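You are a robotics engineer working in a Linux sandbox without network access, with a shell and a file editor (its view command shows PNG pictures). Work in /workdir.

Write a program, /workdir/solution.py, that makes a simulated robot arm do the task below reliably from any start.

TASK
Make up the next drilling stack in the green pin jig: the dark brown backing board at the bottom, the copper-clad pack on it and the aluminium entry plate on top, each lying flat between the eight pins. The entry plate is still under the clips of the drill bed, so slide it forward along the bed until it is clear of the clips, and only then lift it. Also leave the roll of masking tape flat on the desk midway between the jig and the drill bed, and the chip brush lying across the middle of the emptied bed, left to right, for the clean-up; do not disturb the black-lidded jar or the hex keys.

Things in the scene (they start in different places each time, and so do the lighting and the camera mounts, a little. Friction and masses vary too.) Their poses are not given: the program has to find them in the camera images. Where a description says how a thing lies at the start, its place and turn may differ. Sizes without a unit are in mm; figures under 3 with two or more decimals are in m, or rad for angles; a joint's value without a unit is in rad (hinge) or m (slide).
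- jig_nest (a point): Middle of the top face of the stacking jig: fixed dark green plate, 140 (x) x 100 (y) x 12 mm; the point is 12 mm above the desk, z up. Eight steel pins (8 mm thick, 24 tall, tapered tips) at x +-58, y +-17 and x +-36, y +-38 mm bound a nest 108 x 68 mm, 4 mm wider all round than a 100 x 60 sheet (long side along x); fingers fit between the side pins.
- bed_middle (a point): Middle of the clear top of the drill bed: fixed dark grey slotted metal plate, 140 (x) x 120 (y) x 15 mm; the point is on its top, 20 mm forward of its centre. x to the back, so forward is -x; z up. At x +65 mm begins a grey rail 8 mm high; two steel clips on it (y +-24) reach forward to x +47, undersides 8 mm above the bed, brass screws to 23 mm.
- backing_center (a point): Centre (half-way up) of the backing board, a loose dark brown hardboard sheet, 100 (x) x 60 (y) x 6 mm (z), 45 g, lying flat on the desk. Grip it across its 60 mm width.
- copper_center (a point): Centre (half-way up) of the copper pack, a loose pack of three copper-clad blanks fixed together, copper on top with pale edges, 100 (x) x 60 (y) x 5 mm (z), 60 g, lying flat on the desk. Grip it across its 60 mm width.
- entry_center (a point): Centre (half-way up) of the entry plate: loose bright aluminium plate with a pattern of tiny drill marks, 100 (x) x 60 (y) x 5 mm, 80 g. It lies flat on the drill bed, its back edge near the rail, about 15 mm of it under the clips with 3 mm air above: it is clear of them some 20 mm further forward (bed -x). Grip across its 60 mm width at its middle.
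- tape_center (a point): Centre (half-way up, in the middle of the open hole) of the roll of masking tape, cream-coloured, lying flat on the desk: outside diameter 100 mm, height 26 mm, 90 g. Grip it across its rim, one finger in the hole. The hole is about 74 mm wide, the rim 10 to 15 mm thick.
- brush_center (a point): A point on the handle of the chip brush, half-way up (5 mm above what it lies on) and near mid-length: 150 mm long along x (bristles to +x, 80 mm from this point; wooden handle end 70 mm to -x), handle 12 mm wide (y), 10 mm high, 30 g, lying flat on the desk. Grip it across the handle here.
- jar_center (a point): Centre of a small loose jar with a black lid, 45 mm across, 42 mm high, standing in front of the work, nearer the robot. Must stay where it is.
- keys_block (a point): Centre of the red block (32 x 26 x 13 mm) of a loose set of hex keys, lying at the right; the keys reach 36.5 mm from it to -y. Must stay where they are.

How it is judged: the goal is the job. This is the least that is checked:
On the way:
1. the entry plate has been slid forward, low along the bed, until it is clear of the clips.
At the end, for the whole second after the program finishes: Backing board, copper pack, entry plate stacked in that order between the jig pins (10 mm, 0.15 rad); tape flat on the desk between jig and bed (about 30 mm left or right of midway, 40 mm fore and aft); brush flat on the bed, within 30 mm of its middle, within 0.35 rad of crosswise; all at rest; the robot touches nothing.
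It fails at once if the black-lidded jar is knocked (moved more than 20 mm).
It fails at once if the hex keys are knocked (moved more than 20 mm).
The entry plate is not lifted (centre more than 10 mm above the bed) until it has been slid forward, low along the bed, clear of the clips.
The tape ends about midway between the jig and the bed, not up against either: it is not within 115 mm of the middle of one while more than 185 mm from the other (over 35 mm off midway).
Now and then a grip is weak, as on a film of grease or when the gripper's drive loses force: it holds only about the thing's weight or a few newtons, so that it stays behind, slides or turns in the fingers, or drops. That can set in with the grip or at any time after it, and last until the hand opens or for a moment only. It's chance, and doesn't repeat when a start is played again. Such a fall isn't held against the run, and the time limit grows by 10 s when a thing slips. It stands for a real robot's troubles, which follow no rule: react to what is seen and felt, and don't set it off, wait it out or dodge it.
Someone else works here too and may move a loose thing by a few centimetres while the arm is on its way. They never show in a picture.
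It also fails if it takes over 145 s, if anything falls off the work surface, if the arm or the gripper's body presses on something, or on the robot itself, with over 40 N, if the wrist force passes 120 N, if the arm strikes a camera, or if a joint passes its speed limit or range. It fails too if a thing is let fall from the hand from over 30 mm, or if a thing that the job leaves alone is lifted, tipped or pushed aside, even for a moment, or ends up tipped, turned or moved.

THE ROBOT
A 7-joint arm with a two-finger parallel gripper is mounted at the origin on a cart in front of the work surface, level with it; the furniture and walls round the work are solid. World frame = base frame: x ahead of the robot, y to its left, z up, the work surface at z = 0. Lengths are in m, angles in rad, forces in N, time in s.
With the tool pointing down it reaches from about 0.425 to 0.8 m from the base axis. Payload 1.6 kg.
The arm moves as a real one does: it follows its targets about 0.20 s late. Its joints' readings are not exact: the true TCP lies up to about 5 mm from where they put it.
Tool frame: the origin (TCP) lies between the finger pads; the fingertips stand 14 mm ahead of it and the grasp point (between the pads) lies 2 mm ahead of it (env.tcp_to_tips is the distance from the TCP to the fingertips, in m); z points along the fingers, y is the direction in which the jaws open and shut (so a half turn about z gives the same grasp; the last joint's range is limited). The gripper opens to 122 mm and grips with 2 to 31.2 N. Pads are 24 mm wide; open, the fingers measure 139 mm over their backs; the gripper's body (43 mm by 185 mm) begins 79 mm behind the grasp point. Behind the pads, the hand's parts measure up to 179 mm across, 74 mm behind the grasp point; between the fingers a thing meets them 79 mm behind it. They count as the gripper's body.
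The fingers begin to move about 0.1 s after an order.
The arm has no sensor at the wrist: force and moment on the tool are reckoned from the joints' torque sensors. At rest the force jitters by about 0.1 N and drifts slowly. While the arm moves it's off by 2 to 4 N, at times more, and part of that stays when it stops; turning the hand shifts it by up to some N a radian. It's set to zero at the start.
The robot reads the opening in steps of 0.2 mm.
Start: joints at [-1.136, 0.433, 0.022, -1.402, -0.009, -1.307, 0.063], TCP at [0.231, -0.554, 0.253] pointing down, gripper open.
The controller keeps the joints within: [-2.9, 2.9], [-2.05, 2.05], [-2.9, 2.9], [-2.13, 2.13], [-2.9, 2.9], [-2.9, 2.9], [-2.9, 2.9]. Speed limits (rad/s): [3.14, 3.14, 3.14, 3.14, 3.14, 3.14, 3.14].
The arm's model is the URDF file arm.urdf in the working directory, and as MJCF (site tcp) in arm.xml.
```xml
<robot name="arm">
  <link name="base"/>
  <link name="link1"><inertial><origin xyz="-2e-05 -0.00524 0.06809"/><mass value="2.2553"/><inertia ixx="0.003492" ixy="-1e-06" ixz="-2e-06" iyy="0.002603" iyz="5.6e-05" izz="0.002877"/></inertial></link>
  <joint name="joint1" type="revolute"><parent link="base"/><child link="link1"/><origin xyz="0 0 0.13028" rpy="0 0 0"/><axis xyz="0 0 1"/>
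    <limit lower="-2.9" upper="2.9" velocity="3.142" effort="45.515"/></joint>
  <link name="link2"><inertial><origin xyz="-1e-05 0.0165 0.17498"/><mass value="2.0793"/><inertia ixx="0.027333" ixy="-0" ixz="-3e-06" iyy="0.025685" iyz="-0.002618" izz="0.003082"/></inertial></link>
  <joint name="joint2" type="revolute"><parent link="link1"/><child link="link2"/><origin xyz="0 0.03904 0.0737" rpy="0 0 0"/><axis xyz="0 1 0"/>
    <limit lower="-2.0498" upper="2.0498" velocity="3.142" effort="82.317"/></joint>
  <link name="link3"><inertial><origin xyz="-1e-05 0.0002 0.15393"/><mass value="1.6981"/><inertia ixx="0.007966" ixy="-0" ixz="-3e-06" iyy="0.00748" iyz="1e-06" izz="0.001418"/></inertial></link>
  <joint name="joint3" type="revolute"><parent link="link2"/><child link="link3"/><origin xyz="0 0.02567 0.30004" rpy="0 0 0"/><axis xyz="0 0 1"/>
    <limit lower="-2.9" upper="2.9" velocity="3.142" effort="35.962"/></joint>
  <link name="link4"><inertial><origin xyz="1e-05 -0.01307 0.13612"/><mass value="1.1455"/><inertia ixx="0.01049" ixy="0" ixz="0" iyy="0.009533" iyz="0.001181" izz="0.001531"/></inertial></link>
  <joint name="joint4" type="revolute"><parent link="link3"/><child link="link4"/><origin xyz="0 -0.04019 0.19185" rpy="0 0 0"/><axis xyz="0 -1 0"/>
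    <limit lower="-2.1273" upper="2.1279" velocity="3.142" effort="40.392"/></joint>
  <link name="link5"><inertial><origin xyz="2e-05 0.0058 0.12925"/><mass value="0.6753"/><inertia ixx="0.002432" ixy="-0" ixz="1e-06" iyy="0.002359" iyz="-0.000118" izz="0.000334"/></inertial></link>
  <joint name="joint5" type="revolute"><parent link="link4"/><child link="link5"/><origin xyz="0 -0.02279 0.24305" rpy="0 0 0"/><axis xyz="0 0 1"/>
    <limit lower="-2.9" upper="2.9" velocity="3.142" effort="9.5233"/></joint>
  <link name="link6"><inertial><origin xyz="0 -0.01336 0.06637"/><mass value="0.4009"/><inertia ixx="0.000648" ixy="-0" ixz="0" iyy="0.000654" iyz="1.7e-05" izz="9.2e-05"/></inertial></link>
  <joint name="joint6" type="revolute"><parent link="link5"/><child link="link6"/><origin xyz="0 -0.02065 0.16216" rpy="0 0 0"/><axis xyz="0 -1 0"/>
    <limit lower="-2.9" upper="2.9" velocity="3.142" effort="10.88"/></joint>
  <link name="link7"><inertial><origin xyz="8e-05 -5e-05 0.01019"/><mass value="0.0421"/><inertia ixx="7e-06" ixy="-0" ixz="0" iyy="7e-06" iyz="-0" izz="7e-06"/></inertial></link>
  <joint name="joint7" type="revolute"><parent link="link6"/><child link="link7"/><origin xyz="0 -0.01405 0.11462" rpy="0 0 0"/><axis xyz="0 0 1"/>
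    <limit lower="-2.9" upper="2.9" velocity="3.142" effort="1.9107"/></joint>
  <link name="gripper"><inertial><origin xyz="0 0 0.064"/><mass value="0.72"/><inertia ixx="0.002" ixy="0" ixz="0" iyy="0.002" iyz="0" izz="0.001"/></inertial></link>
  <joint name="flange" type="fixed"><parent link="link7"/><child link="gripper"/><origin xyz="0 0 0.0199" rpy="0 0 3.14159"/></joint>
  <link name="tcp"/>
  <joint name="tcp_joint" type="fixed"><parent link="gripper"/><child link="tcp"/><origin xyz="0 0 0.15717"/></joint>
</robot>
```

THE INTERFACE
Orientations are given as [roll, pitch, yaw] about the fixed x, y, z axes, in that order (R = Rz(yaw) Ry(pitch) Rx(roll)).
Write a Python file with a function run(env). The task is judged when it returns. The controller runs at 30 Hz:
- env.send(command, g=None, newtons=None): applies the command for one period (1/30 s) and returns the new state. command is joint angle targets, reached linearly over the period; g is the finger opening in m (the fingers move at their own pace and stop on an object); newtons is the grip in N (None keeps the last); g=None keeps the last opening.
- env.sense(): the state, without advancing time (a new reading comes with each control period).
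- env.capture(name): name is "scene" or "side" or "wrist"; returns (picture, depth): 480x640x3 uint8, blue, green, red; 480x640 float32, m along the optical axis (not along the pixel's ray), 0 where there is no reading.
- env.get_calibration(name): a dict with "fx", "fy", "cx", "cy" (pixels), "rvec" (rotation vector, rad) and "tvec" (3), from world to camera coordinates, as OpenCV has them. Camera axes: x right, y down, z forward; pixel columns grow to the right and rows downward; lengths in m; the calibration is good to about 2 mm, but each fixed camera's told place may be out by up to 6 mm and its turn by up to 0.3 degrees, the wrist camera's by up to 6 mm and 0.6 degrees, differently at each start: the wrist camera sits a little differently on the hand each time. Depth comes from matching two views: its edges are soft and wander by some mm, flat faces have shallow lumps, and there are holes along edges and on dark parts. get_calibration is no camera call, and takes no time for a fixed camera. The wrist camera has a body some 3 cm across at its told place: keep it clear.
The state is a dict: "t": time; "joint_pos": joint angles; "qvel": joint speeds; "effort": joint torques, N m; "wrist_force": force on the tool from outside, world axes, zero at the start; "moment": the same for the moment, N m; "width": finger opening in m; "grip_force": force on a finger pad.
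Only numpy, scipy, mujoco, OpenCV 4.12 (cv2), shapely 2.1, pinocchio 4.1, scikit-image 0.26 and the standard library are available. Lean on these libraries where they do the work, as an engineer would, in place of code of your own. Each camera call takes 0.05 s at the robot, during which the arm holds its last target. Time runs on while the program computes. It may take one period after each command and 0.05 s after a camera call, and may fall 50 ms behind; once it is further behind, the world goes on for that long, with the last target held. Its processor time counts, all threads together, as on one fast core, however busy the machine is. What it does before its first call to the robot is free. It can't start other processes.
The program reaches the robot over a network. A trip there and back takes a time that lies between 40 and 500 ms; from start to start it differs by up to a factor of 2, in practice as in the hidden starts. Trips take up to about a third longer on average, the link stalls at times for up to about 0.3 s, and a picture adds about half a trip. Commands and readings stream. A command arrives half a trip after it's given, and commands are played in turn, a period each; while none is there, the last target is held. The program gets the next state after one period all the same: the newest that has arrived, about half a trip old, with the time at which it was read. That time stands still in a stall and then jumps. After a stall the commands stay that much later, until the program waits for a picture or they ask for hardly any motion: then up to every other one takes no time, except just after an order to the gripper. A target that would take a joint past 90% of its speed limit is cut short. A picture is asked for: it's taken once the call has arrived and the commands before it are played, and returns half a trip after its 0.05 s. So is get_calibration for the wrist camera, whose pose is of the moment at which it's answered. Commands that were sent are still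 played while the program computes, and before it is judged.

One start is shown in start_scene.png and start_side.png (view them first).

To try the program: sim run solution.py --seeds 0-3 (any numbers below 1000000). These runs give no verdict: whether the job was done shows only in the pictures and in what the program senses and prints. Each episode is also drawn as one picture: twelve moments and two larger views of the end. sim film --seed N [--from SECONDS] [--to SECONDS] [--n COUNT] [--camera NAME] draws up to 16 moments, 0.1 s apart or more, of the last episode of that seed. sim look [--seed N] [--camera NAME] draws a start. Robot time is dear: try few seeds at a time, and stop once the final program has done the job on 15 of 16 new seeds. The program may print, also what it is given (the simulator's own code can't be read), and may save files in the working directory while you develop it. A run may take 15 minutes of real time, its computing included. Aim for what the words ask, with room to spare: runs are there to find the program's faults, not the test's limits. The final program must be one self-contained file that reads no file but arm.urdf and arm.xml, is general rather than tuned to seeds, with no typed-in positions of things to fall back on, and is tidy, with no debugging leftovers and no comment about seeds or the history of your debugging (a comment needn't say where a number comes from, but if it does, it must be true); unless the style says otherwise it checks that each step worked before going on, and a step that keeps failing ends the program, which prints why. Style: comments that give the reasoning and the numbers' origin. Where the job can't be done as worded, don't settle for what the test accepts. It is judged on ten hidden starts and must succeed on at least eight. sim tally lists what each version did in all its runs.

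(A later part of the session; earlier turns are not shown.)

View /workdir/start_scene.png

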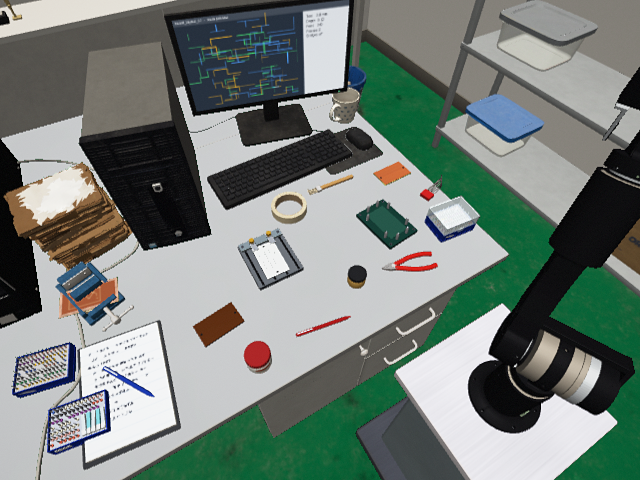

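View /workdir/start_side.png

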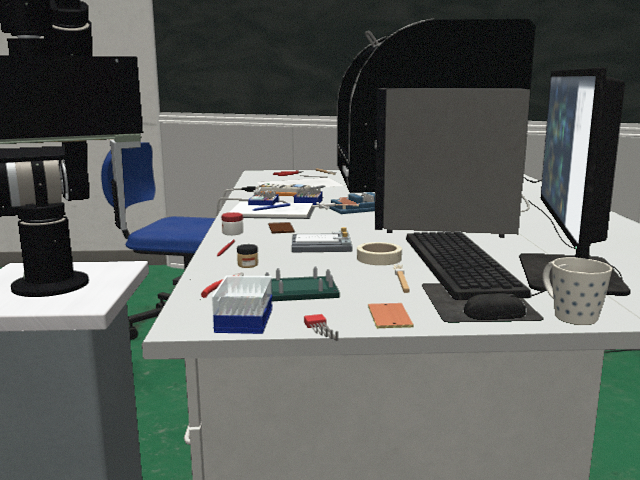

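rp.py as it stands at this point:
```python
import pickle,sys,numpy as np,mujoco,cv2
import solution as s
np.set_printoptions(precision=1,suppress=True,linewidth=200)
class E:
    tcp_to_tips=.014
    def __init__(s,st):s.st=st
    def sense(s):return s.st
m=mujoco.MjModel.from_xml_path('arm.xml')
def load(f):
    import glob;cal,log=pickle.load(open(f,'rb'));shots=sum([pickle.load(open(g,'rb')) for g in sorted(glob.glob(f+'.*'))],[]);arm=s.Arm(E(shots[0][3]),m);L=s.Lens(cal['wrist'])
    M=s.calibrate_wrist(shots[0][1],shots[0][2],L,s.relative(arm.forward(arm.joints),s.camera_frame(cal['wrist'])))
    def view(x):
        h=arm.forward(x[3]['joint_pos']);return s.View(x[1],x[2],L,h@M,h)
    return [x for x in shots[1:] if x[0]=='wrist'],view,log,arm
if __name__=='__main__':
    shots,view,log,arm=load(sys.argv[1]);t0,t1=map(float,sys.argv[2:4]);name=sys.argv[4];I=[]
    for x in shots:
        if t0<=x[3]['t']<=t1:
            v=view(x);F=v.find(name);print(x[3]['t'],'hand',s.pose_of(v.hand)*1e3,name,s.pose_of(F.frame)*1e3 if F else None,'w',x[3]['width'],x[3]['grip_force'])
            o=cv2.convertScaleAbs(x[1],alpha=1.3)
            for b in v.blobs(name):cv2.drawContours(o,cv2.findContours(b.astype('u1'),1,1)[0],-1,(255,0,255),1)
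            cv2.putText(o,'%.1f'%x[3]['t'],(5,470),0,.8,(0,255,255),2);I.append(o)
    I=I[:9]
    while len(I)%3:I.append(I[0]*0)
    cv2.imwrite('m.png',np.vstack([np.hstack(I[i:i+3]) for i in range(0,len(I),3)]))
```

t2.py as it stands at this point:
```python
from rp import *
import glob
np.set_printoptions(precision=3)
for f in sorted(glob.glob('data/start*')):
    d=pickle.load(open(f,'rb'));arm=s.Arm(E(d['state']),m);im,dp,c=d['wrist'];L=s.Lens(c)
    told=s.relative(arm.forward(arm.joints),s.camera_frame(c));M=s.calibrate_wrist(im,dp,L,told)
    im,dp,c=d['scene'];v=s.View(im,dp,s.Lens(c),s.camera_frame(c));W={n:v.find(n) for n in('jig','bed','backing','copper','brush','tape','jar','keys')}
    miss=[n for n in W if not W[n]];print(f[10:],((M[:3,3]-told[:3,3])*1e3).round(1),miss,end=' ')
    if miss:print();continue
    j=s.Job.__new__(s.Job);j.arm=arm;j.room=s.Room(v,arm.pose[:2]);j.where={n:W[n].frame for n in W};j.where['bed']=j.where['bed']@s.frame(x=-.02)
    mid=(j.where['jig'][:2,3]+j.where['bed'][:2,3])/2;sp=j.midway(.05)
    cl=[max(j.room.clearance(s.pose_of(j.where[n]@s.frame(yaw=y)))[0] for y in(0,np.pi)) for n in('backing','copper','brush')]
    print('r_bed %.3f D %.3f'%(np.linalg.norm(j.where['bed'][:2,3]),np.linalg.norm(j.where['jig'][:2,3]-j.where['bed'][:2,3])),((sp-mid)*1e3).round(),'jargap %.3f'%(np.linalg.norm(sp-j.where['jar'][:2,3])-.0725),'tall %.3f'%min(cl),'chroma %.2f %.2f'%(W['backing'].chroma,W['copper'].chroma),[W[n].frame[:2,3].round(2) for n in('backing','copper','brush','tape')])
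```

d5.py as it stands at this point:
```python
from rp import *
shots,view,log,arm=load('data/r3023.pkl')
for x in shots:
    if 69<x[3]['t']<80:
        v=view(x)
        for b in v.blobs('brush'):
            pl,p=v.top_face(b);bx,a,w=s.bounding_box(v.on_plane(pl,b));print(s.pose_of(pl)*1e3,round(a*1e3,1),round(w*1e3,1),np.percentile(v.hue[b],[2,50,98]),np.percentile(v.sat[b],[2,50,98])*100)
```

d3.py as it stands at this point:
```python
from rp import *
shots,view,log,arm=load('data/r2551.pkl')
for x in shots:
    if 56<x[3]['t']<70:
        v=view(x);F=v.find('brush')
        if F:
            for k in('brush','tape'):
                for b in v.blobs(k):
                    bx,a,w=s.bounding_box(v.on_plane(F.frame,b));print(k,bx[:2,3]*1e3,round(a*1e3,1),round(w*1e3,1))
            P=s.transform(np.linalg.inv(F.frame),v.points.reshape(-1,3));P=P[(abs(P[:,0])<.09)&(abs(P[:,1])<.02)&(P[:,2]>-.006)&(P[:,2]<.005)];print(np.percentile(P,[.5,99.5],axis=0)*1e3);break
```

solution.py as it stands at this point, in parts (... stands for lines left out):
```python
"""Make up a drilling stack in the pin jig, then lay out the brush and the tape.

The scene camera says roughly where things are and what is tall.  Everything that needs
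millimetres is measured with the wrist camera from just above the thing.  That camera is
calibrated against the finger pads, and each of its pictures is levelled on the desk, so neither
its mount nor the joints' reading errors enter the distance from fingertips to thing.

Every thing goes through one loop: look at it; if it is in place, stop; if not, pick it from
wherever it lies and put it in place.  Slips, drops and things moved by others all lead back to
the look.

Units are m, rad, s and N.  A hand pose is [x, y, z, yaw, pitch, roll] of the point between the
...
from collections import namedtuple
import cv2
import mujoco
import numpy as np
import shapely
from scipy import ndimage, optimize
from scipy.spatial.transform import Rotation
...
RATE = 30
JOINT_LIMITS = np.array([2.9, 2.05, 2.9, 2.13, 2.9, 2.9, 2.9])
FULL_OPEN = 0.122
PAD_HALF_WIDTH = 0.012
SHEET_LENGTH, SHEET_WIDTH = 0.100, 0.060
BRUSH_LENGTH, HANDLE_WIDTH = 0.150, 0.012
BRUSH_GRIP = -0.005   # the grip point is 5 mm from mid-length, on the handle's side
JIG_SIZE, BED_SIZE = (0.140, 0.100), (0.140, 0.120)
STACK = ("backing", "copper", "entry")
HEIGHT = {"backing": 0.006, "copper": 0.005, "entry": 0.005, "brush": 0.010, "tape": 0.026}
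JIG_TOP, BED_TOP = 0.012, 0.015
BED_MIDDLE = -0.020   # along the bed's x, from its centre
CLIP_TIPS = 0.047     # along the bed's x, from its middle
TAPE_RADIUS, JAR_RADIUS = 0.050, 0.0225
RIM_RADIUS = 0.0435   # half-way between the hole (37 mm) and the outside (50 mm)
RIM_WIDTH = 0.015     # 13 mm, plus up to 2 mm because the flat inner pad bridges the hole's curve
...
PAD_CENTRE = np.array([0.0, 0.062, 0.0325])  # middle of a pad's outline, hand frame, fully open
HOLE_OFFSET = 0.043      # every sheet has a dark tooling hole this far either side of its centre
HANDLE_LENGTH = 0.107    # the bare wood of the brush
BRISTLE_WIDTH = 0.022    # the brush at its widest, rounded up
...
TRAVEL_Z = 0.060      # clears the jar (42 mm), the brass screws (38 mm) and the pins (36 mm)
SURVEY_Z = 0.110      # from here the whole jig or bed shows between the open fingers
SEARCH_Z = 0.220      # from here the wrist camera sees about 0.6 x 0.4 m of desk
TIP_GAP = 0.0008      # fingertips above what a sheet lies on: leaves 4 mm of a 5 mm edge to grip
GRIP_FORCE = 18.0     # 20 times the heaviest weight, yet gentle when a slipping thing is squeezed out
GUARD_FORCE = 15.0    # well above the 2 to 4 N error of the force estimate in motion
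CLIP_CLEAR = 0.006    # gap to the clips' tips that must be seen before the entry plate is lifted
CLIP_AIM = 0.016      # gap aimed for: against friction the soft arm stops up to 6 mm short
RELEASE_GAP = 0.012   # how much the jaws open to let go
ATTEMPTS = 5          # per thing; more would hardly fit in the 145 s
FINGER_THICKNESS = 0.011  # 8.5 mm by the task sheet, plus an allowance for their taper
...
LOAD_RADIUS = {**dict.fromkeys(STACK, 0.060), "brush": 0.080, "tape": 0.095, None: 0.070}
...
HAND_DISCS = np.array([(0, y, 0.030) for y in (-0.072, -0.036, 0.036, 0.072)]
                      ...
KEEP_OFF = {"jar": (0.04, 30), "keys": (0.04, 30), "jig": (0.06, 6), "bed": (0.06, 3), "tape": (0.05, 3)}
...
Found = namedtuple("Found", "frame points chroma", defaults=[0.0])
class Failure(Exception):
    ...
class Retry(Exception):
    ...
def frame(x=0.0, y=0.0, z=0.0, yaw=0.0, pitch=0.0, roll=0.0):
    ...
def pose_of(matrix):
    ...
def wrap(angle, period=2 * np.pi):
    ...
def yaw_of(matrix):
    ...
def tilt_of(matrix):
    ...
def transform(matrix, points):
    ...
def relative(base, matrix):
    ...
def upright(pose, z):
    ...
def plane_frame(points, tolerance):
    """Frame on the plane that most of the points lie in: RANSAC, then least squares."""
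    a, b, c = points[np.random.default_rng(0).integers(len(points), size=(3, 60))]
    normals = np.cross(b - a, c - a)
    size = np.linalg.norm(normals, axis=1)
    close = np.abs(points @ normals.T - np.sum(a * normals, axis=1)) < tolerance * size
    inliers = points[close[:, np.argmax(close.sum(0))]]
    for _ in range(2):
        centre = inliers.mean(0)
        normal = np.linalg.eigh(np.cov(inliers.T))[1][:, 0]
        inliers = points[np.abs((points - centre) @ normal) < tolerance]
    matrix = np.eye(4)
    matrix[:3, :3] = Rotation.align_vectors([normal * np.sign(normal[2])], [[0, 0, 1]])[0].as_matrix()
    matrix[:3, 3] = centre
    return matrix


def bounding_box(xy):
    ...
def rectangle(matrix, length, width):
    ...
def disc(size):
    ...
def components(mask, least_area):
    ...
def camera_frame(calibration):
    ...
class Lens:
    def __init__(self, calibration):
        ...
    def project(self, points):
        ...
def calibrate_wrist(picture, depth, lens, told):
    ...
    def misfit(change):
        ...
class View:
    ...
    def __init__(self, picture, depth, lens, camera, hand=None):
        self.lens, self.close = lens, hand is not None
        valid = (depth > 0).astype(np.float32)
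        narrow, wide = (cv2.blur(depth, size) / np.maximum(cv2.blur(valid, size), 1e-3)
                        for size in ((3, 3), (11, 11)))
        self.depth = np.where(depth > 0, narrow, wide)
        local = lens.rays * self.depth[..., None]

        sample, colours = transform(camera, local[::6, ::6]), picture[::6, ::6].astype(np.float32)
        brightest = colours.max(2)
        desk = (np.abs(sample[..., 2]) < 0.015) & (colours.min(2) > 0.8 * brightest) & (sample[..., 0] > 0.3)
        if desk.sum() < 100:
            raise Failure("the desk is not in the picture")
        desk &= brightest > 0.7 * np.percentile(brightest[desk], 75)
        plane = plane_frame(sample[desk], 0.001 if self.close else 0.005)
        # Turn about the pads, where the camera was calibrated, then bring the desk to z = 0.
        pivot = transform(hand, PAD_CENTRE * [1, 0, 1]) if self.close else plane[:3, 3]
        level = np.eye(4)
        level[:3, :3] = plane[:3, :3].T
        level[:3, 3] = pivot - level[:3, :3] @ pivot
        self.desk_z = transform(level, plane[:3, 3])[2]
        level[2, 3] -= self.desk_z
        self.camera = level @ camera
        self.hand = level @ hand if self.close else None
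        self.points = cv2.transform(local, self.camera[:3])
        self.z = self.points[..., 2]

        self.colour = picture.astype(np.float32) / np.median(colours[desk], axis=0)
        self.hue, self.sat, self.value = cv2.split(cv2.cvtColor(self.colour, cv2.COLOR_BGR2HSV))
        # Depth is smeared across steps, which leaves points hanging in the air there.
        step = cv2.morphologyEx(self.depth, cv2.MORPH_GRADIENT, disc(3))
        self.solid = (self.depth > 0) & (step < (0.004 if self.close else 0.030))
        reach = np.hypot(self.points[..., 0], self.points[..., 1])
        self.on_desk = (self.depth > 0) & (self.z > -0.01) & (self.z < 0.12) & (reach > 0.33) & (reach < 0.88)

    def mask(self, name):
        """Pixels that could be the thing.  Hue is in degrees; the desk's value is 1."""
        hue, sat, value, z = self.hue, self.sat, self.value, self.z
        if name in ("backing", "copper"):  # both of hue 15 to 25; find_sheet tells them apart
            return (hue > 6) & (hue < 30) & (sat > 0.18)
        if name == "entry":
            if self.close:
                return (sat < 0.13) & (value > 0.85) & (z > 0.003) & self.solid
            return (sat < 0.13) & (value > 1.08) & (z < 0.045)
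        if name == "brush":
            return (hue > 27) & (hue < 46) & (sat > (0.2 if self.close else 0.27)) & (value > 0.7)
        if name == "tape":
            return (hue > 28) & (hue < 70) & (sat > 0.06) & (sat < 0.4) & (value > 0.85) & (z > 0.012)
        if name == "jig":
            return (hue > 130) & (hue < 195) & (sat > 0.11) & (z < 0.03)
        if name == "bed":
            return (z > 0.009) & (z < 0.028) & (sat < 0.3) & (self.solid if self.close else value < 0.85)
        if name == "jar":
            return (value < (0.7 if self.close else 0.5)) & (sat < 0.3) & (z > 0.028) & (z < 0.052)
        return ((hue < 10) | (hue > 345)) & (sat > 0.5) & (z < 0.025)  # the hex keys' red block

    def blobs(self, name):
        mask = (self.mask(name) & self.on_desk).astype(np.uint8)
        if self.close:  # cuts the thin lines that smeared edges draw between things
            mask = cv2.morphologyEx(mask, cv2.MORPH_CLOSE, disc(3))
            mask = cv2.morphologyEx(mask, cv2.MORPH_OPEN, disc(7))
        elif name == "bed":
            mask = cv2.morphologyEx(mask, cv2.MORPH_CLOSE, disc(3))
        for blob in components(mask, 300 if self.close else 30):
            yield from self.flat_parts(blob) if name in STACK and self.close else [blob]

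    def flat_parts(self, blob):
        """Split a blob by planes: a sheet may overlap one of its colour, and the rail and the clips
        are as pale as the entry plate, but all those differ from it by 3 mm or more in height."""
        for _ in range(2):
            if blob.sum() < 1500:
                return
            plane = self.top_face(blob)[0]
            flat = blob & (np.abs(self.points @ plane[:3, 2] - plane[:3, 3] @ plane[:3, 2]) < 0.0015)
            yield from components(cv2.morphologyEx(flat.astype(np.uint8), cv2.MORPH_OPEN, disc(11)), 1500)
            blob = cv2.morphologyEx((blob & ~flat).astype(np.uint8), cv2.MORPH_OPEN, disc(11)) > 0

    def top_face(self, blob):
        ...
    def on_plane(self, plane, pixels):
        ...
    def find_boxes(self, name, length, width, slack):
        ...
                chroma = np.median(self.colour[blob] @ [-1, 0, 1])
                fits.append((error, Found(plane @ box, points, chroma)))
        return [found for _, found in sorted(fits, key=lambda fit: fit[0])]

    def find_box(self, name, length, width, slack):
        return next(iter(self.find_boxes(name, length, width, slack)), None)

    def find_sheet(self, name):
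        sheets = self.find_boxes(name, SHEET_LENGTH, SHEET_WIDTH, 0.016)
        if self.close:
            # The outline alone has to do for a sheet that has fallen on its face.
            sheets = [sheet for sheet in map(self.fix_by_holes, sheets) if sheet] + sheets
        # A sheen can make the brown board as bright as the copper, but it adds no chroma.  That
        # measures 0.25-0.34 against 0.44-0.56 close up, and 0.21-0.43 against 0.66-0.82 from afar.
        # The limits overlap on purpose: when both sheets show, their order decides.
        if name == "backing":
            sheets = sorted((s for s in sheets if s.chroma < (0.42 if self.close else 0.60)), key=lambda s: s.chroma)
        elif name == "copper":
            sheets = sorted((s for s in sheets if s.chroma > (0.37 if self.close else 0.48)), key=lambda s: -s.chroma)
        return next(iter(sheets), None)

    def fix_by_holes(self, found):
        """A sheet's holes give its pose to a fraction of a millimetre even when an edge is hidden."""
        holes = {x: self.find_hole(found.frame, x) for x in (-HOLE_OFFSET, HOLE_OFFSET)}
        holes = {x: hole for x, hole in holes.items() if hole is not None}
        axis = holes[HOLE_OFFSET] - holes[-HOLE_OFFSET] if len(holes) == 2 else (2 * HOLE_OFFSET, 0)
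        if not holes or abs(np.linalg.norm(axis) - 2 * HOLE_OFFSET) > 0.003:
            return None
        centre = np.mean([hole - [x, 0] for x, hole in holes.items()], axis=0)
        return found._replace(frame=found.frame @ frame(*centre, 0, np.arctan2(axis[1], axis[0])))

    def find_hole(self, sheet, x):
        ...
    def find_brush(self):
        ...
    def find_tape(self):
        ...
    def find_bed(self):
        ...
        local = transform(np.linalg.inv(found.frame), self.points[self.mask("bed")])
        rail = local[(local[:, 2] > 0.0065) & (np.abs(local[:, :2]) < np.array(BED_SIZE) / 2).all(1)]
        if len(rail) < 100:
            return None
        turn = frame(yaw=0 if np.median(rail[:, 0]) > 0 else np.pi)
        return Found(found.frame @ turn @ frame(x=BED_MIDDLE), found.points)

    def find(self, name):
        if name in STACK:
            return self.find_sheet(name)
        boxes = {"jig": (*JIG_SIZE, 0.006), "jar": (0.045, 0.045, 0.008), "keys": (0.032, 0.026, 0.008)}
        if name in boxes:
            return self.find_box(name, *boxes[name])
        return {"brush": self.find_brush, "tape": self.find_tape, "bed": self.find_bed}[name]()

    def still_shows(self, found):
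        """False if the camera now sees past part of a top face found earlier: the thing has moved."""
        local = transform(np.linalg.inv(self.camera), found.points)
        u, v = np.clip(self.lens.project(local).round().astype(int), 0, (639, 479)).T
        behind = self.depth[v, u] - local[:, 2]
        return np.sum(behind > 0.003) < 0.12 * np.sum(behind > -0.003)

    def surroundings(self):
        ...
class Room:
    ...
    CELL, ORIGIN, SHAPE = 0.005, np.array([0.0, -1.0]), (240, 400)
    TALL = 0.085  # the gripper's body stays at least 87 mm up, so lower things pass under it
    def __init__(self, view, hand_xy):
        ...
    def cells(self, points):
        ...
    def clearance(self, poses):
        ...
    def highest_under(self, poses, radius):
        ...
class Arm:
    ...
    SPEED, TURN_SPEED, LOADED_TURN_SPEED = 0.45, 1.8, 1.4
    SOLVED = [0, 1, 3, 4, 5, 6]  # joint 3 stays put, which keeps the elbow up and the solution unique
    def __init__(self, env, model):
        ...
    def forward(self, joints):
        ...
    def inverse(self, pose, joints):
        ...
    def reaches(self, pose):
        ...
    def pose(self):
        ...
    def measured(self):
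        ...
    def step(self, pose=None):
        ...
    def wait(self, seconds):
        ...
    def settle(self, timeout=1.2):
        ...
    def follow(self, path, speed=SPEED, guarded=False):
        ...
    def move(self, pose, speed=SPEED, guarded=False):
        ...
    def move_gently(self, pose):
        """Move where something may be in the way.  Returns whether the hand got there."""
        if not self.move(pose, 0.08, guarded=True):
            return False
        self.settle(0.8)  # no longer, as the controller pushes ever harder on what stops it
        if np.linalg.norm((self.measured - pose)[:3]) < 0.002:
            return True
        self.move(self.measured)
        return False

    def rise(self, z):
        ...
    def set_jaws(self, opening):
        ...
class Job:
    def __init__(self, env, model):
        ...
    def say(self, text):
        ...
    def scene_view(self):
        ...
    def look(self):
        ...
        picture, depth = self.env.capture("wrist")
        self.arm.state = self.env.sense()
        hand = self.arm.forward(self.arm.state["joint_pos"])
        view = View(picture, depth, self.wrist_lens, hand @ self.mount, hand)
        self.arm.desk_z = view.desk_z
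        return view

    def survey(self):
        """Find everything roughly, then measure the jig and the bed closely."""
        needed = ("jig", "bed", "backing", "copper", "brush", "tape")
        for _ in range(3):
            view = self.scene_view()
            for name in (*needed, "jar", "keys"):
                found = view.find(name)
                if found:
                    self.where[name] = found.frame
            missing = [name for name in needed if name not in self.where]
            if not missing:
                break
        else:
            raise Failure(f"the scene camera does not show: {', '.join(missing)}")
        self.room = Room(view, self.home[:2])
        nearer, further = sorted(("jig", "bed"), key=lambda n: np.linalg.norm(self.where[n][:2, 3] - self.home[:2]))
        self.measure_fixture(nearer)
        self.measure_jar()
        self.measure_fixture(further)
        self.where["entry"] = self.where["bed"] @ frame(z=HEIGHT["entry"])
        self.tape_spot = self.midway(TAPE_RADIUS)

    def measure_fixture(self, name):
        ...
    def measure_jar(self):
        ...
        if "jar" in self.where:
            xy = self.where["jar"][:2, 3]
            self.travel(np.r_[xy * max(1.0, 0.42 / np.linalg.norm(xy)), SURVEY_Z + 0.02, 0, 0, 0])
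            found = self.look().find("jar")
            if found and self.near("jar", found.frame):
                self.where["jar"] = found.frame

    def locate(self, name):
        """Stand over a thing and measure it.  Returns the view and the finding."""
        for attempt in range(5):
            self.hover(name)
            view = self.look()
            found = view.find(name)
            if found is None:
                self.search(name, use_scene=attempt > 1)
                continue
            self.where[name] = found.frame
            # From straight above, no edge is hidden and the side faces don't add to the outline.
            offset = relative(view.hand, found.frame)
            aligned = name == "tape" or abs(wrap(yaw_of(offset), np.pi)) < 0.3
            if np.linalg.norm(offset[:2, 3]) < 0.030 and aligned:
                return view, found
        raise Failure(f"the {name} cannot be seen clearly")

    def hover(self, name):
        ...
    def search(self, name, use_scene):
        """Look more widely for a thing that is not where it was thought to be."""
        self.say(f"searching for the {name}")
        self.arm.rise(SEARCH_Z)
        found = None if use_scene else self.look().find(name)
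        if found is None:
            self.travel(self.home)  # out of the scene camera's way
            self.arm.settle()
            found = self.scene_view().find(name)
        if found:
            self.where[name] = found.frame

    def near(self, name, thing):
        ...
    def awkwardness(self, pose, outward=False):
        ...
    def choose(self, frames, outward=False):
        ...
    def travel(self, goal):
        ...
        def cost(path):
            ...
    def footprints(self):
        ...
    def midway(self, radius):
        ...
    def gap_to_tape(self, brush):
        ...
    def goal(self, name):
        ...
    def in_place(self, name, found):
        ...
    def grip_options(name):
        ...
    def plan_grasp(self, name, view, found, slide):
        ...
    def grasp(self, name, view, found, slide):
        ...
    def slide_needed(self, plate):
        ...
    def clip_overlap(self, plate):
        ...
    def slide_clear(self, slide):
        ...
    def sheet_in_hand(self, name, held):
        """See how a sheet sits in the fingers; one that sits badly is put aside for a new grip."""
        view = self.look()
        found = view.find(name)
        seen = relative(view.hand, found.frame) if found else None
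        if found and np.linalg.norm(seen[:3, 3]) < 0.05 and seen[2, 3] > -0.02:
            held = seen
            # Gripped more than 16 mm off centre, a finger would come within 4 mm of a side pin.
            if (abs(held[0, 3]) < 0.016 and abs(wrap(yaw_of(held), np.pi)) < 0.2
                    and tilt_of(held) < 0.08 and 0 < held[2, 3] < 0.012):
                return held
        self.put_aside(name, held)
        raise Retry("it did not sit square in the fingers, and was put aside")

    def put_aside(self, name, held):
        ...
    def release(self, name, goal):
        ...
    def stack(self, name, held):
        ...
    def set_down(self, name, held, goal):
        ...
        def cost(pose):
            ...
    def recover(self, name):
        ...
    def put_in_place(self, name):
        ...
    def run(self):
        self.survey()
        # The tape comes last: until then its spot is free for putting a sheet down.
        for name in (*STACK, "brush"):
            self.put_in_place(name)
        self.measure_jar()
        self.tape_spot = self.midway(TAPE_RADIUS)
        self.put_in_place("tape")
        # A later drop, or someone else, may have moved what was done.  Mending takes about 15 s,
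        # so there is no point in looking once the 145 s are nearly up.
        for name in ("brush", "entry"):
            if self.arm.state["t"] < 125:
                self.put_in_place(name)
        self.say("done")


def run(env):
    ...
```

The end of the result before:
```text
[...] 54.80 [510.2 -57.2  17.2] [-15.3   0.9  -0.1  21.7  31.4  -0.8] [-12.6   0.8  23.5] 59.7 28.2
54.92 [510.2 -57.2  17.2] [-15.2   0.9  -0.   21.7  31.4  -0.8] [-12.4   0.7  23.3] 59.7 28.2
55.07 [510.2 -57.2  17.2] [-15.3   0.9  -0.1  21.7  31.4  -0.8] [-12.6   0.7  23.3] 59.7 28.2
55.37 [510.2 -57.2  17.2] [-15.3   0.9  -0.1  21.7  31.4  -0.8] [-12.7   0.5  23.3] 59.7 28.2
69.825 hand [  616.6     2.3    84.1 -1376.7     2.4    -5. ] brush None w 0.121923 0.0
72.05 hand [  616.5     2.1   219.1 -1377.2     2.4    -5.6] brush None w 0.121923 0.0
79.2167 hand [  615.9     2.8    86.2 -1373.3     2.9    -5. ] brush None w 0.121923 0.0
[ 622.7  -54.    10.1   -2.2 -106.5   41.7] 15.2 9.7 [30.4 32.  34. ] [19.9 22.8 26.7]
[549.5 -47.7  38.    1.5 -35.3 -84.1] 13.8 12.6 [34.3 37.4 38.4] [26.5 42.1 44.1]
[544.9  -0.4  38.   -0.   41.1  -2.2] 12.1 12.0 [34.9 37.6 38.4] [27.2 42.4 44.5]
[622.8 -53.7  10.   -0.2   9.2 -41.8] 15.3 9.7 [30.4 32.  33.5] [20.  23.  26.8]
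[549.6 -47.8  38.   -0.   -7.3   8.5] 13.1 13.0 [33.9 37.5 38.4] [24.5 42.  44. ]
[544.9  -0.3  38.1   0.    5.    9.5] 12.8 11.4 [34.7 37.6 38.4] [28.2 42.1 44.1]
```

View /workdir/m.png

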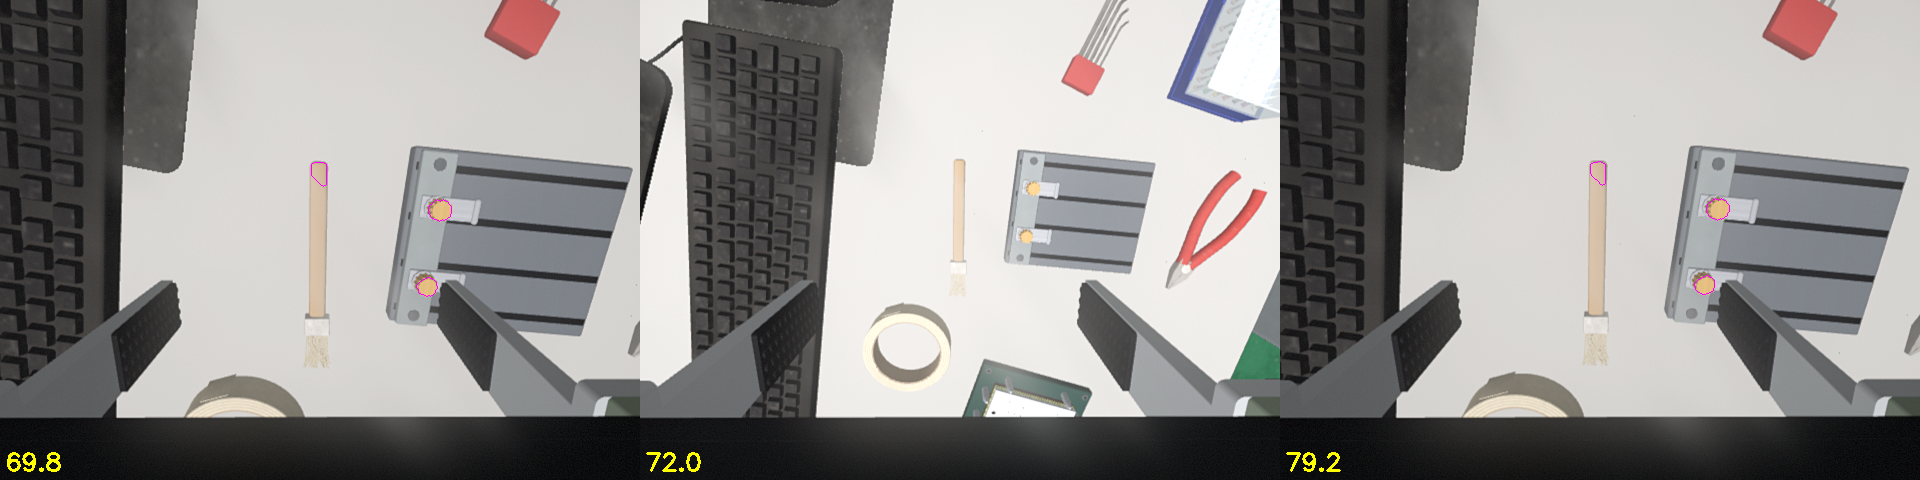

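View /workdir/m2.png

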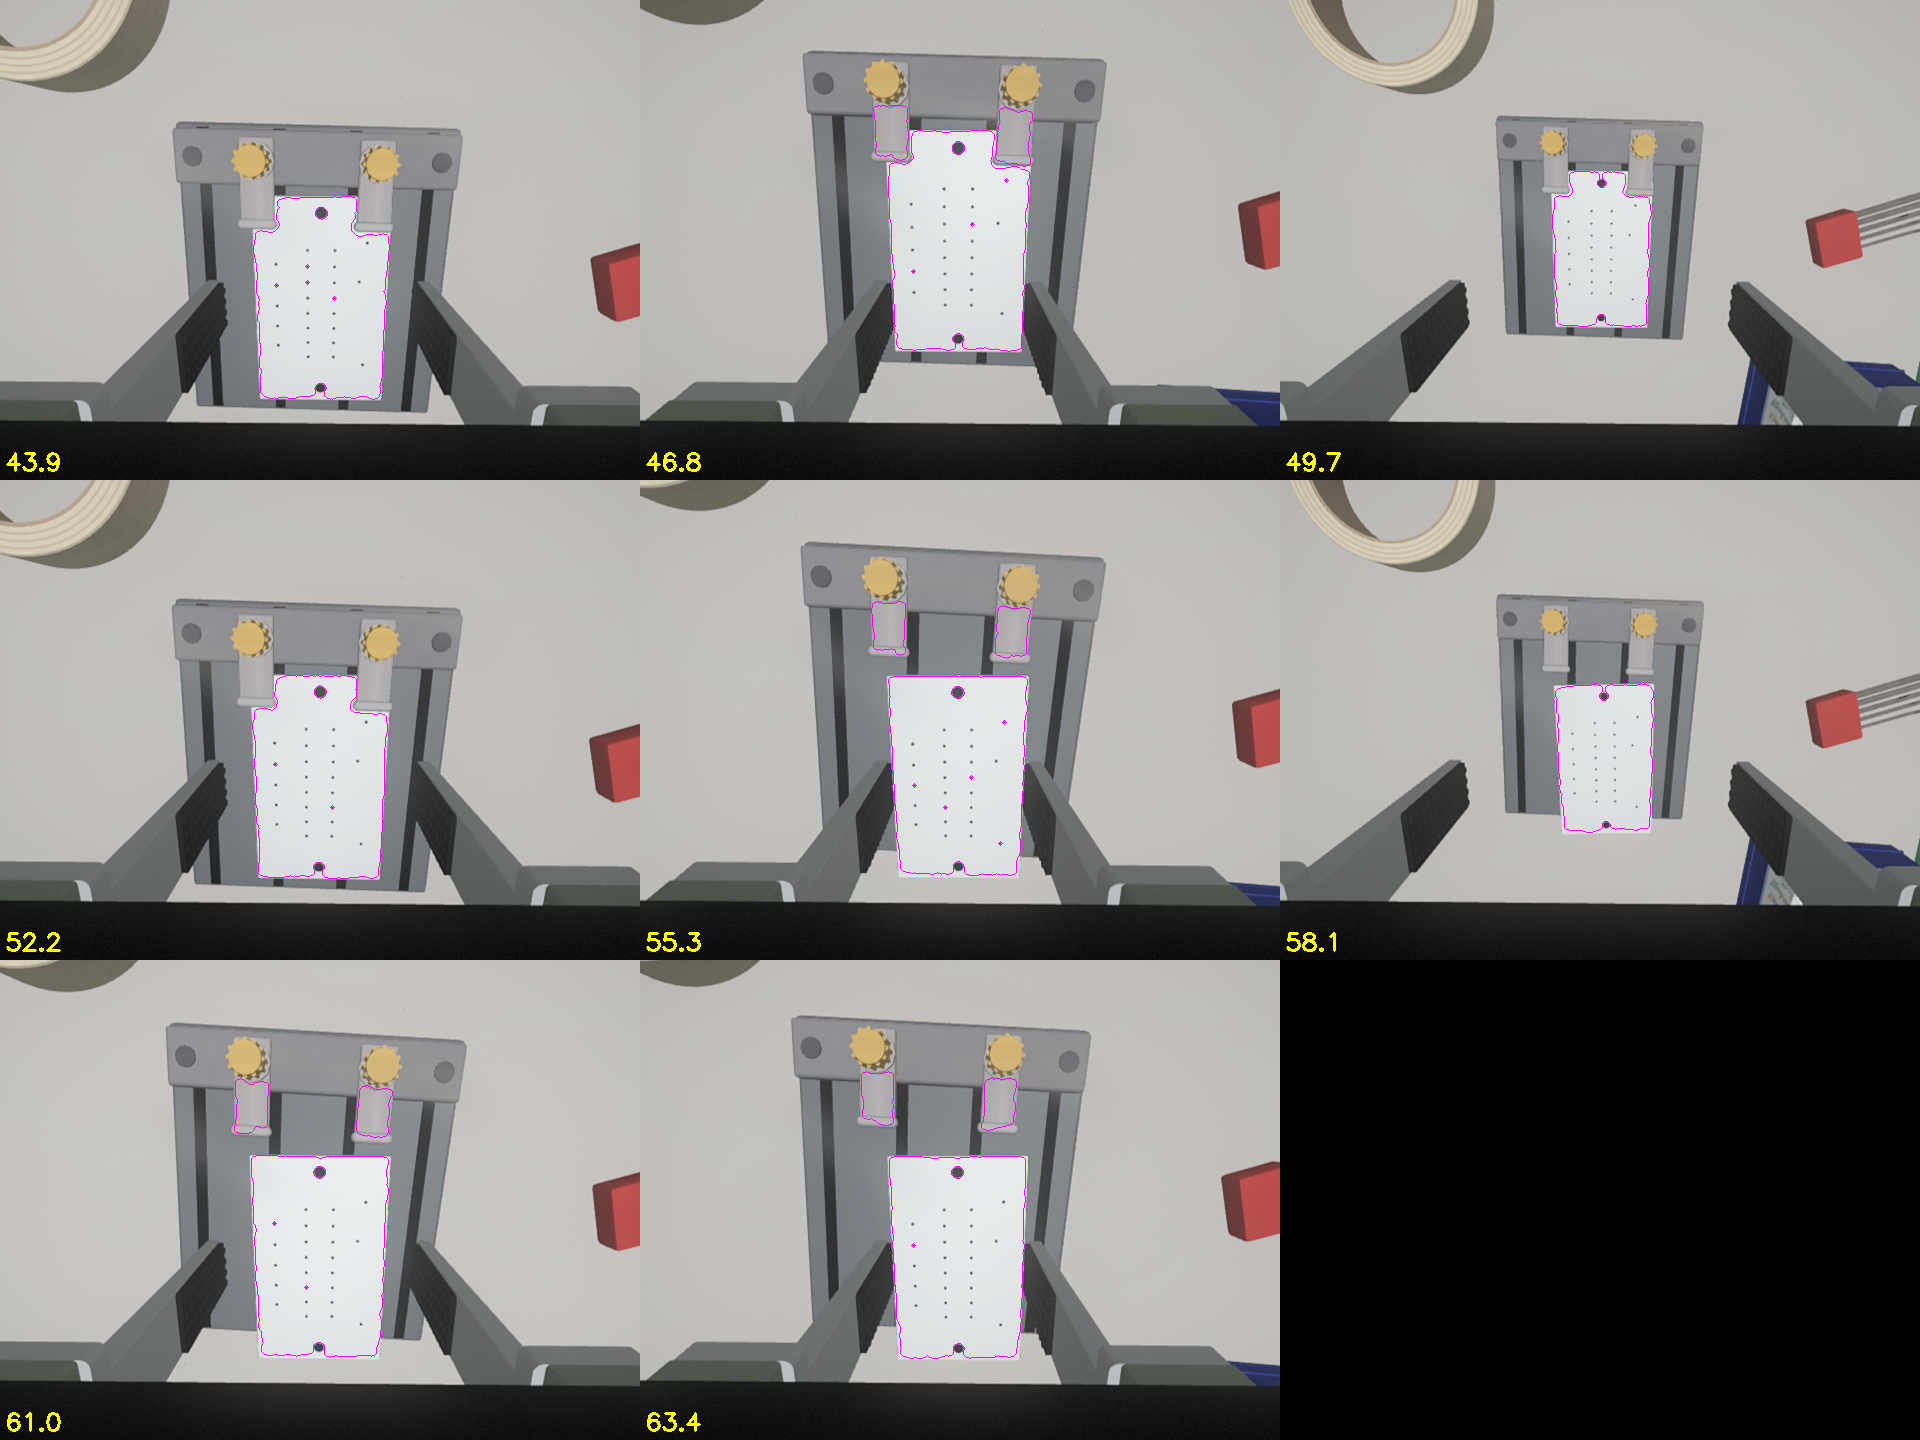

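```bash
cd /workdir; python - <<'E'
s=open('solution.py').read()
def rep(a,b,n=1):
    global s
    assert s.count(a)==n,(s.count(a),a)
    s=s.replace(a,b)
def between(a,b,new):
    global s
    i=s.index(a);j=s.index(b,i);s=s[:i]+new+s[j:]
rep("        self.lens, self.close = lens, hand is not None\n","        self.lens, self.close = lens, hand is not None\n        self.vividness = 1.0  # share of its usual saturation that a thing is expected to show\n")
between("        hue, sat, value, z = self.hue","    def blobs(",'''        hue, sat, value, z = self.hue, self.sat, self.value, self.z
        vivid = sat / self.vividness
        if name in ("backing", "copper"):  # both of hue 15 to 25; find_sheet tells them apart
            return (hue > 6) & (hue < 30) & (vivid > 0.18)
        if name == "entry":
            if self.close:
                return (sat < 0.13) & (value > 0.85) & (z > 0.003) & self.solid
            return (sat < 0.13) & (value > 1.08) & (z < 0.045)
        if name == "brush":
            return (hue > 26) & (hue < 46) & (vivid > (0.2 if self.close else 0.27)) & (value > 0.7)
        if name == "tape":
            return (hue > 28) & (hue < 70) & (vivid > 0.06) & (sat < 0.4) & (value > 0.85) & (z > 0.012)
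        if name == "jig":
            return (hue > 130) & (hue < 195) & (vivid > 0.11) & (z < 0.03) & ((z > 0.003) | (not self.close))
        if name == "bed":
            return (z > 0.009) & (z < 0.028) & (sat < 0.3) & (self.solid if self.close else value < 0.85)
        if name == "jar":
            return (value < (0.85 if self.close else 0.5)) & (sat < 0.2) & (z > 0.028) & (z < 0.052)
        return ((hue < 10) | (hue > 345)) & (vivid > 0.5) & (z < 0.025)  # the hex keys' red block

''')
rep("        for _ in range(2):\n            if blob.sum() < 1500","        for _ in range(3):\n            if blob.sum() < 1500")
between("    def find_sheet(","    def fix_by_holes",'''    def find_sheet(self, name, twin):
        sheets = self.find_boxes(name, SHEET_LENGTH, SHEET_WIDTH, 0.016)
        if self.close:
            # The outline alone has to do for a sheet that has fallen on its face.
            sheets = [sheet for sheet in map(self.fix_by_holes, sheets) if sheet] + sheets
        if self.close and twin is not None:  # what lies where the other one lies is the other one
            sheets = [s for s in sheets if (np.abs(s.frame[:3, 3] - twin[:3, 3]) > (0.02, 0.02, 0.003)).any()]
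        # A sheen can make the brown board as bright as the copper, but it adds no chroma.  That
        # measures 0.25-0.34 against 0.44-0.56 close up, and 0.21-0.43 against 0.66-0.82 from afar.
        # Glare on the lens only lowers it, so the copper's limits are the looser ones.
        if name == "backing":
            sheets = sorted((s for s in sheets if s.chroma < (0.42 if self.close else 0.60)), key=lambda s: s.chroma)
        elif name == "copper":
            sheets = sorted((s for s in sheets if self.close or s.chroma > 0.45), key=lambda s: -s.chroma)
        return next(iter(sheets), None)

''')
between("    def find(self, name):","    def still_shows",'''    def find(self, name, twin=None):
        """The thing, or None.  twin is the known frame of a sheet that could be taken for it."""
        boxes = {"jig": (*JIG_SIZE, 0.006), "jar": (0.045, 0.045, 0.008), "keys": (0.032, 0.026, 0.008)}
        # Glare on the lens can wash half the colour out of a thing, so paler looks are tried too.
        for self.vividness in (1.0, 0.55, 0.3):
            if name in STACK:
                found = self.find_sheet(name, twin)
            elif name in boxes:
                found = self.find_box(name, *boxes[name])
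            else:
                found = {"brush": self.find_brush, "tape": self.find_tape, "bed": self.find_bed}[name]()
            if found:
                return found
        return None

''')
rep('''        if not self.move(pose, 0.08, guarded=True):
            return False
        self.settle(0.8)  # no longer, as the controller pushes ever harder on what stops it
        if np.linalg.norm((self.measured - pose)[:3]) < 0.002:
            return True
        self.move(self.measured)
''','''        finished = self.move(pose, 0.08, guarded=True)
        self.settle(0.8 if finished else 0.3)  # no longer: the controller pushes ever harder on a stop
        if np.linalg.norm((self.measured - pose)[:3]) < 0.002:
            return True
        self.move(self.measured)  # stop pushing
''')
rep('''    def survey(self):
        """Find everything roughly, then measure the jig and the bed closely."""
''','''    def find(self, view, name):
        twin = {"backing": "copper", "copper": "backing"}.get(name)
        return view.find(name, self.where.get(twin))

    def survey(self):
        """Find everything roughly, then measure the jig, the jar and the bed closely."""
''')
rep('''        self.room = Room(view, self.home[:2])
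''','''        for name in ("backing", "copper"):  # they lie on the desk, whatever the lumpy depth says
            self.where[name][2, 3] = HEIGHT[name]
        self.room = Room(view, self.home[:2])
''')
rep('''            view = self.look()
            found = view.find(name)
            if found is None:''','''            view = self.look()
            found = self.find(view, name)
            if found is None:''')
rep("found = None if use_scene else self.look().find(name)","found = None if use_scene else self.find(self.look(), name)")
rep('''        found = view.find(name)
        seen =''','''        found = self.find(view, name)
        seen =''')
rep('''    def locate(self, name):''','''    def touch_off(self):
        """Feel for the desk once.  The pads give the camera's height only to about 1 mm, which is
        enough to drag the fingertips; the joint readings stop sharply on contact."""
        arm = self.arm
        arm.opening = 0.030
        self.travel(np.r_[self.tape_spot, TRAVEL_Z, 0, 0, 0])
        self.look()
        arm.move_gently(upright(arm.pose, -0.004))
        error = arm.measured[2]
        arm.rise(TRAVEL_Z)
        arm.opening = FULL_OPEN
        if abs(error) < 0.003:
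            self.mount[2, 3] += error
            self.say(f"camera height corrected by {error * 1000:.1f} mm")
        else:  # no contact, or contact with something else
            self.say("the desk was not felt where it was seen; going by the camera alone")

    def locate(self, name):''')
rep("        self.survey()\n","        self.survey()\n        self.touch_off()\n")
rep('''calibrated against the finger pads, and each of its pictures is levelled on the desk, so neither
its mount nor the joints' reading errors enter the distance from fingertips to thing.''','''calibrated against the finger pads and one touch on the desk, and each of its pictures is levelled
on the desk, so neither its mount nor the joints' reading errors enter the distance from
fingertips to thing.''')
open('solution.py','w').write(s)
E
cat > veil.py <<'E'
from rp import *
import glob,time
vv,uu=np.mgrid[:480,:640]
def veil(im,a,c):
    k=(a*np.exp(-((uu-c[0])**2+(vv-c[1])**2)/2/110**2))[...,None];return np.clip(im*(1-k)+k*cv2.GaussianBlur(im,(0,0),30).mean()*1.5+np.random.randn(480,640,3),0,255).astype('u1')
for f in ['data/r3023.pkl','data/r3024.pkl','data/r2551.pkl','data/r2769.pkl']:
    shots,view,log,arm=load(f);out={};T=0
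    for x in shots:
        v=view(x)
        for n in('backing','copper','entry','brush','tape','jig','jar','bed'):
            t=time.process_time();F=v.find(n);T=max(T,time.process_time()-t)
            if F and np.linalg.norm(F.frame[:2,3]-v.hand[:2,3])<.05:
                G=view((x[0],veil(x[1],.4,(320+np.random.randn()*40,250+np.random.randn()*40)),x[2],x[3])).find(n)
                out.setdefault(n,[]).append('X' if G is None else '%.1f'%(np.linalg.norm(G.frame[:3,3]-F.frame[:3,3])*1e3))
    print(f,round(T,2))
    for n in out:print('   ',n,*out[n])
E
python veil.py; python t2.py | grep -c "\[\] r_bed"; python t2.py | grep -v "\[\] r_bed"
```

```text
data/r3023.pkl 0.22
    entry 0.9 0.2 0.3 0.4 1.1 0.2 0.2 0.5 0.8
    bed 0.0 0.0 0.0 0.0
    jar 0.4
    jig 0.1 0.1 0.3
    backing 1.6 0.1 0.4 0.4 0.4 0.1 0.1
    copper 5.8 0.0 0.7 0.4 6.1 0.1 0.1 0.1 0.1 0.9 0.0 0.0
    brush 0.4 0.6 0.1 0.6 0.1 0.0 0.4
data/r3024.pkl 0.23
    entry 0.1 0.0 0.0 0.1 0.0 0.0 0.0 0.1 0.0 0.0 0.0 0.1 0.0 X 0.0
    bed 0.0 0.0 0.0 0.0 0.0 0.0 0.0
    jar 0.2 0.5
    jig 0.1 0.1
    backing 0.0 0.1 0.0 0.0 0.0
    copper 0.4 0.0 0.6 0.1 0.0 0.0 0.1 0.0 0.1
    brush 0.3 0.1 0.1 0.3
    tape 0.1 0.1 0.2
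data/r2551.pkl 0.3
    jig 0.2 0.1 0.3 0.1 0.1
    jar 0.3 0.4
    entry 0.1 0.0 0.1 0.0 0.1 0.0 0.1 0.0
    bed 0.0 0.0 0.0
    backing 0.1 0.0 0.0 0.0 0.1 0.0 0.0
    copper 0.1 0.0 0.0 0.0 0.0 0.0 0.0 0.1 0.1 0.0 0.0 0.0
    brush 0.1 0.2 0.5 0.2 0.5 0.1
    tape 0.1 0.2 0.1
data/r2769.pkl 0.15
    jig 0.2 0.1 0.1 X 0.1
    jar 0.7 1.0
    entry 0.0 0.1 0.0 0.0 0.0 0.1 0.0 0.0 0.0 0.0 0.0
    bed 0.1 0.0 0.0 0.0 0.0 0.0
    backing 0.1 0.0 0.0 0.0 0.0
    copper 0.0 0.0 0.0 0.0 0.0 0.0 0.0 0.0 0.0 0.0
    brush 0.5 0.1 0.4 0.4
    tape 0.1 0.1 0.2
36
```

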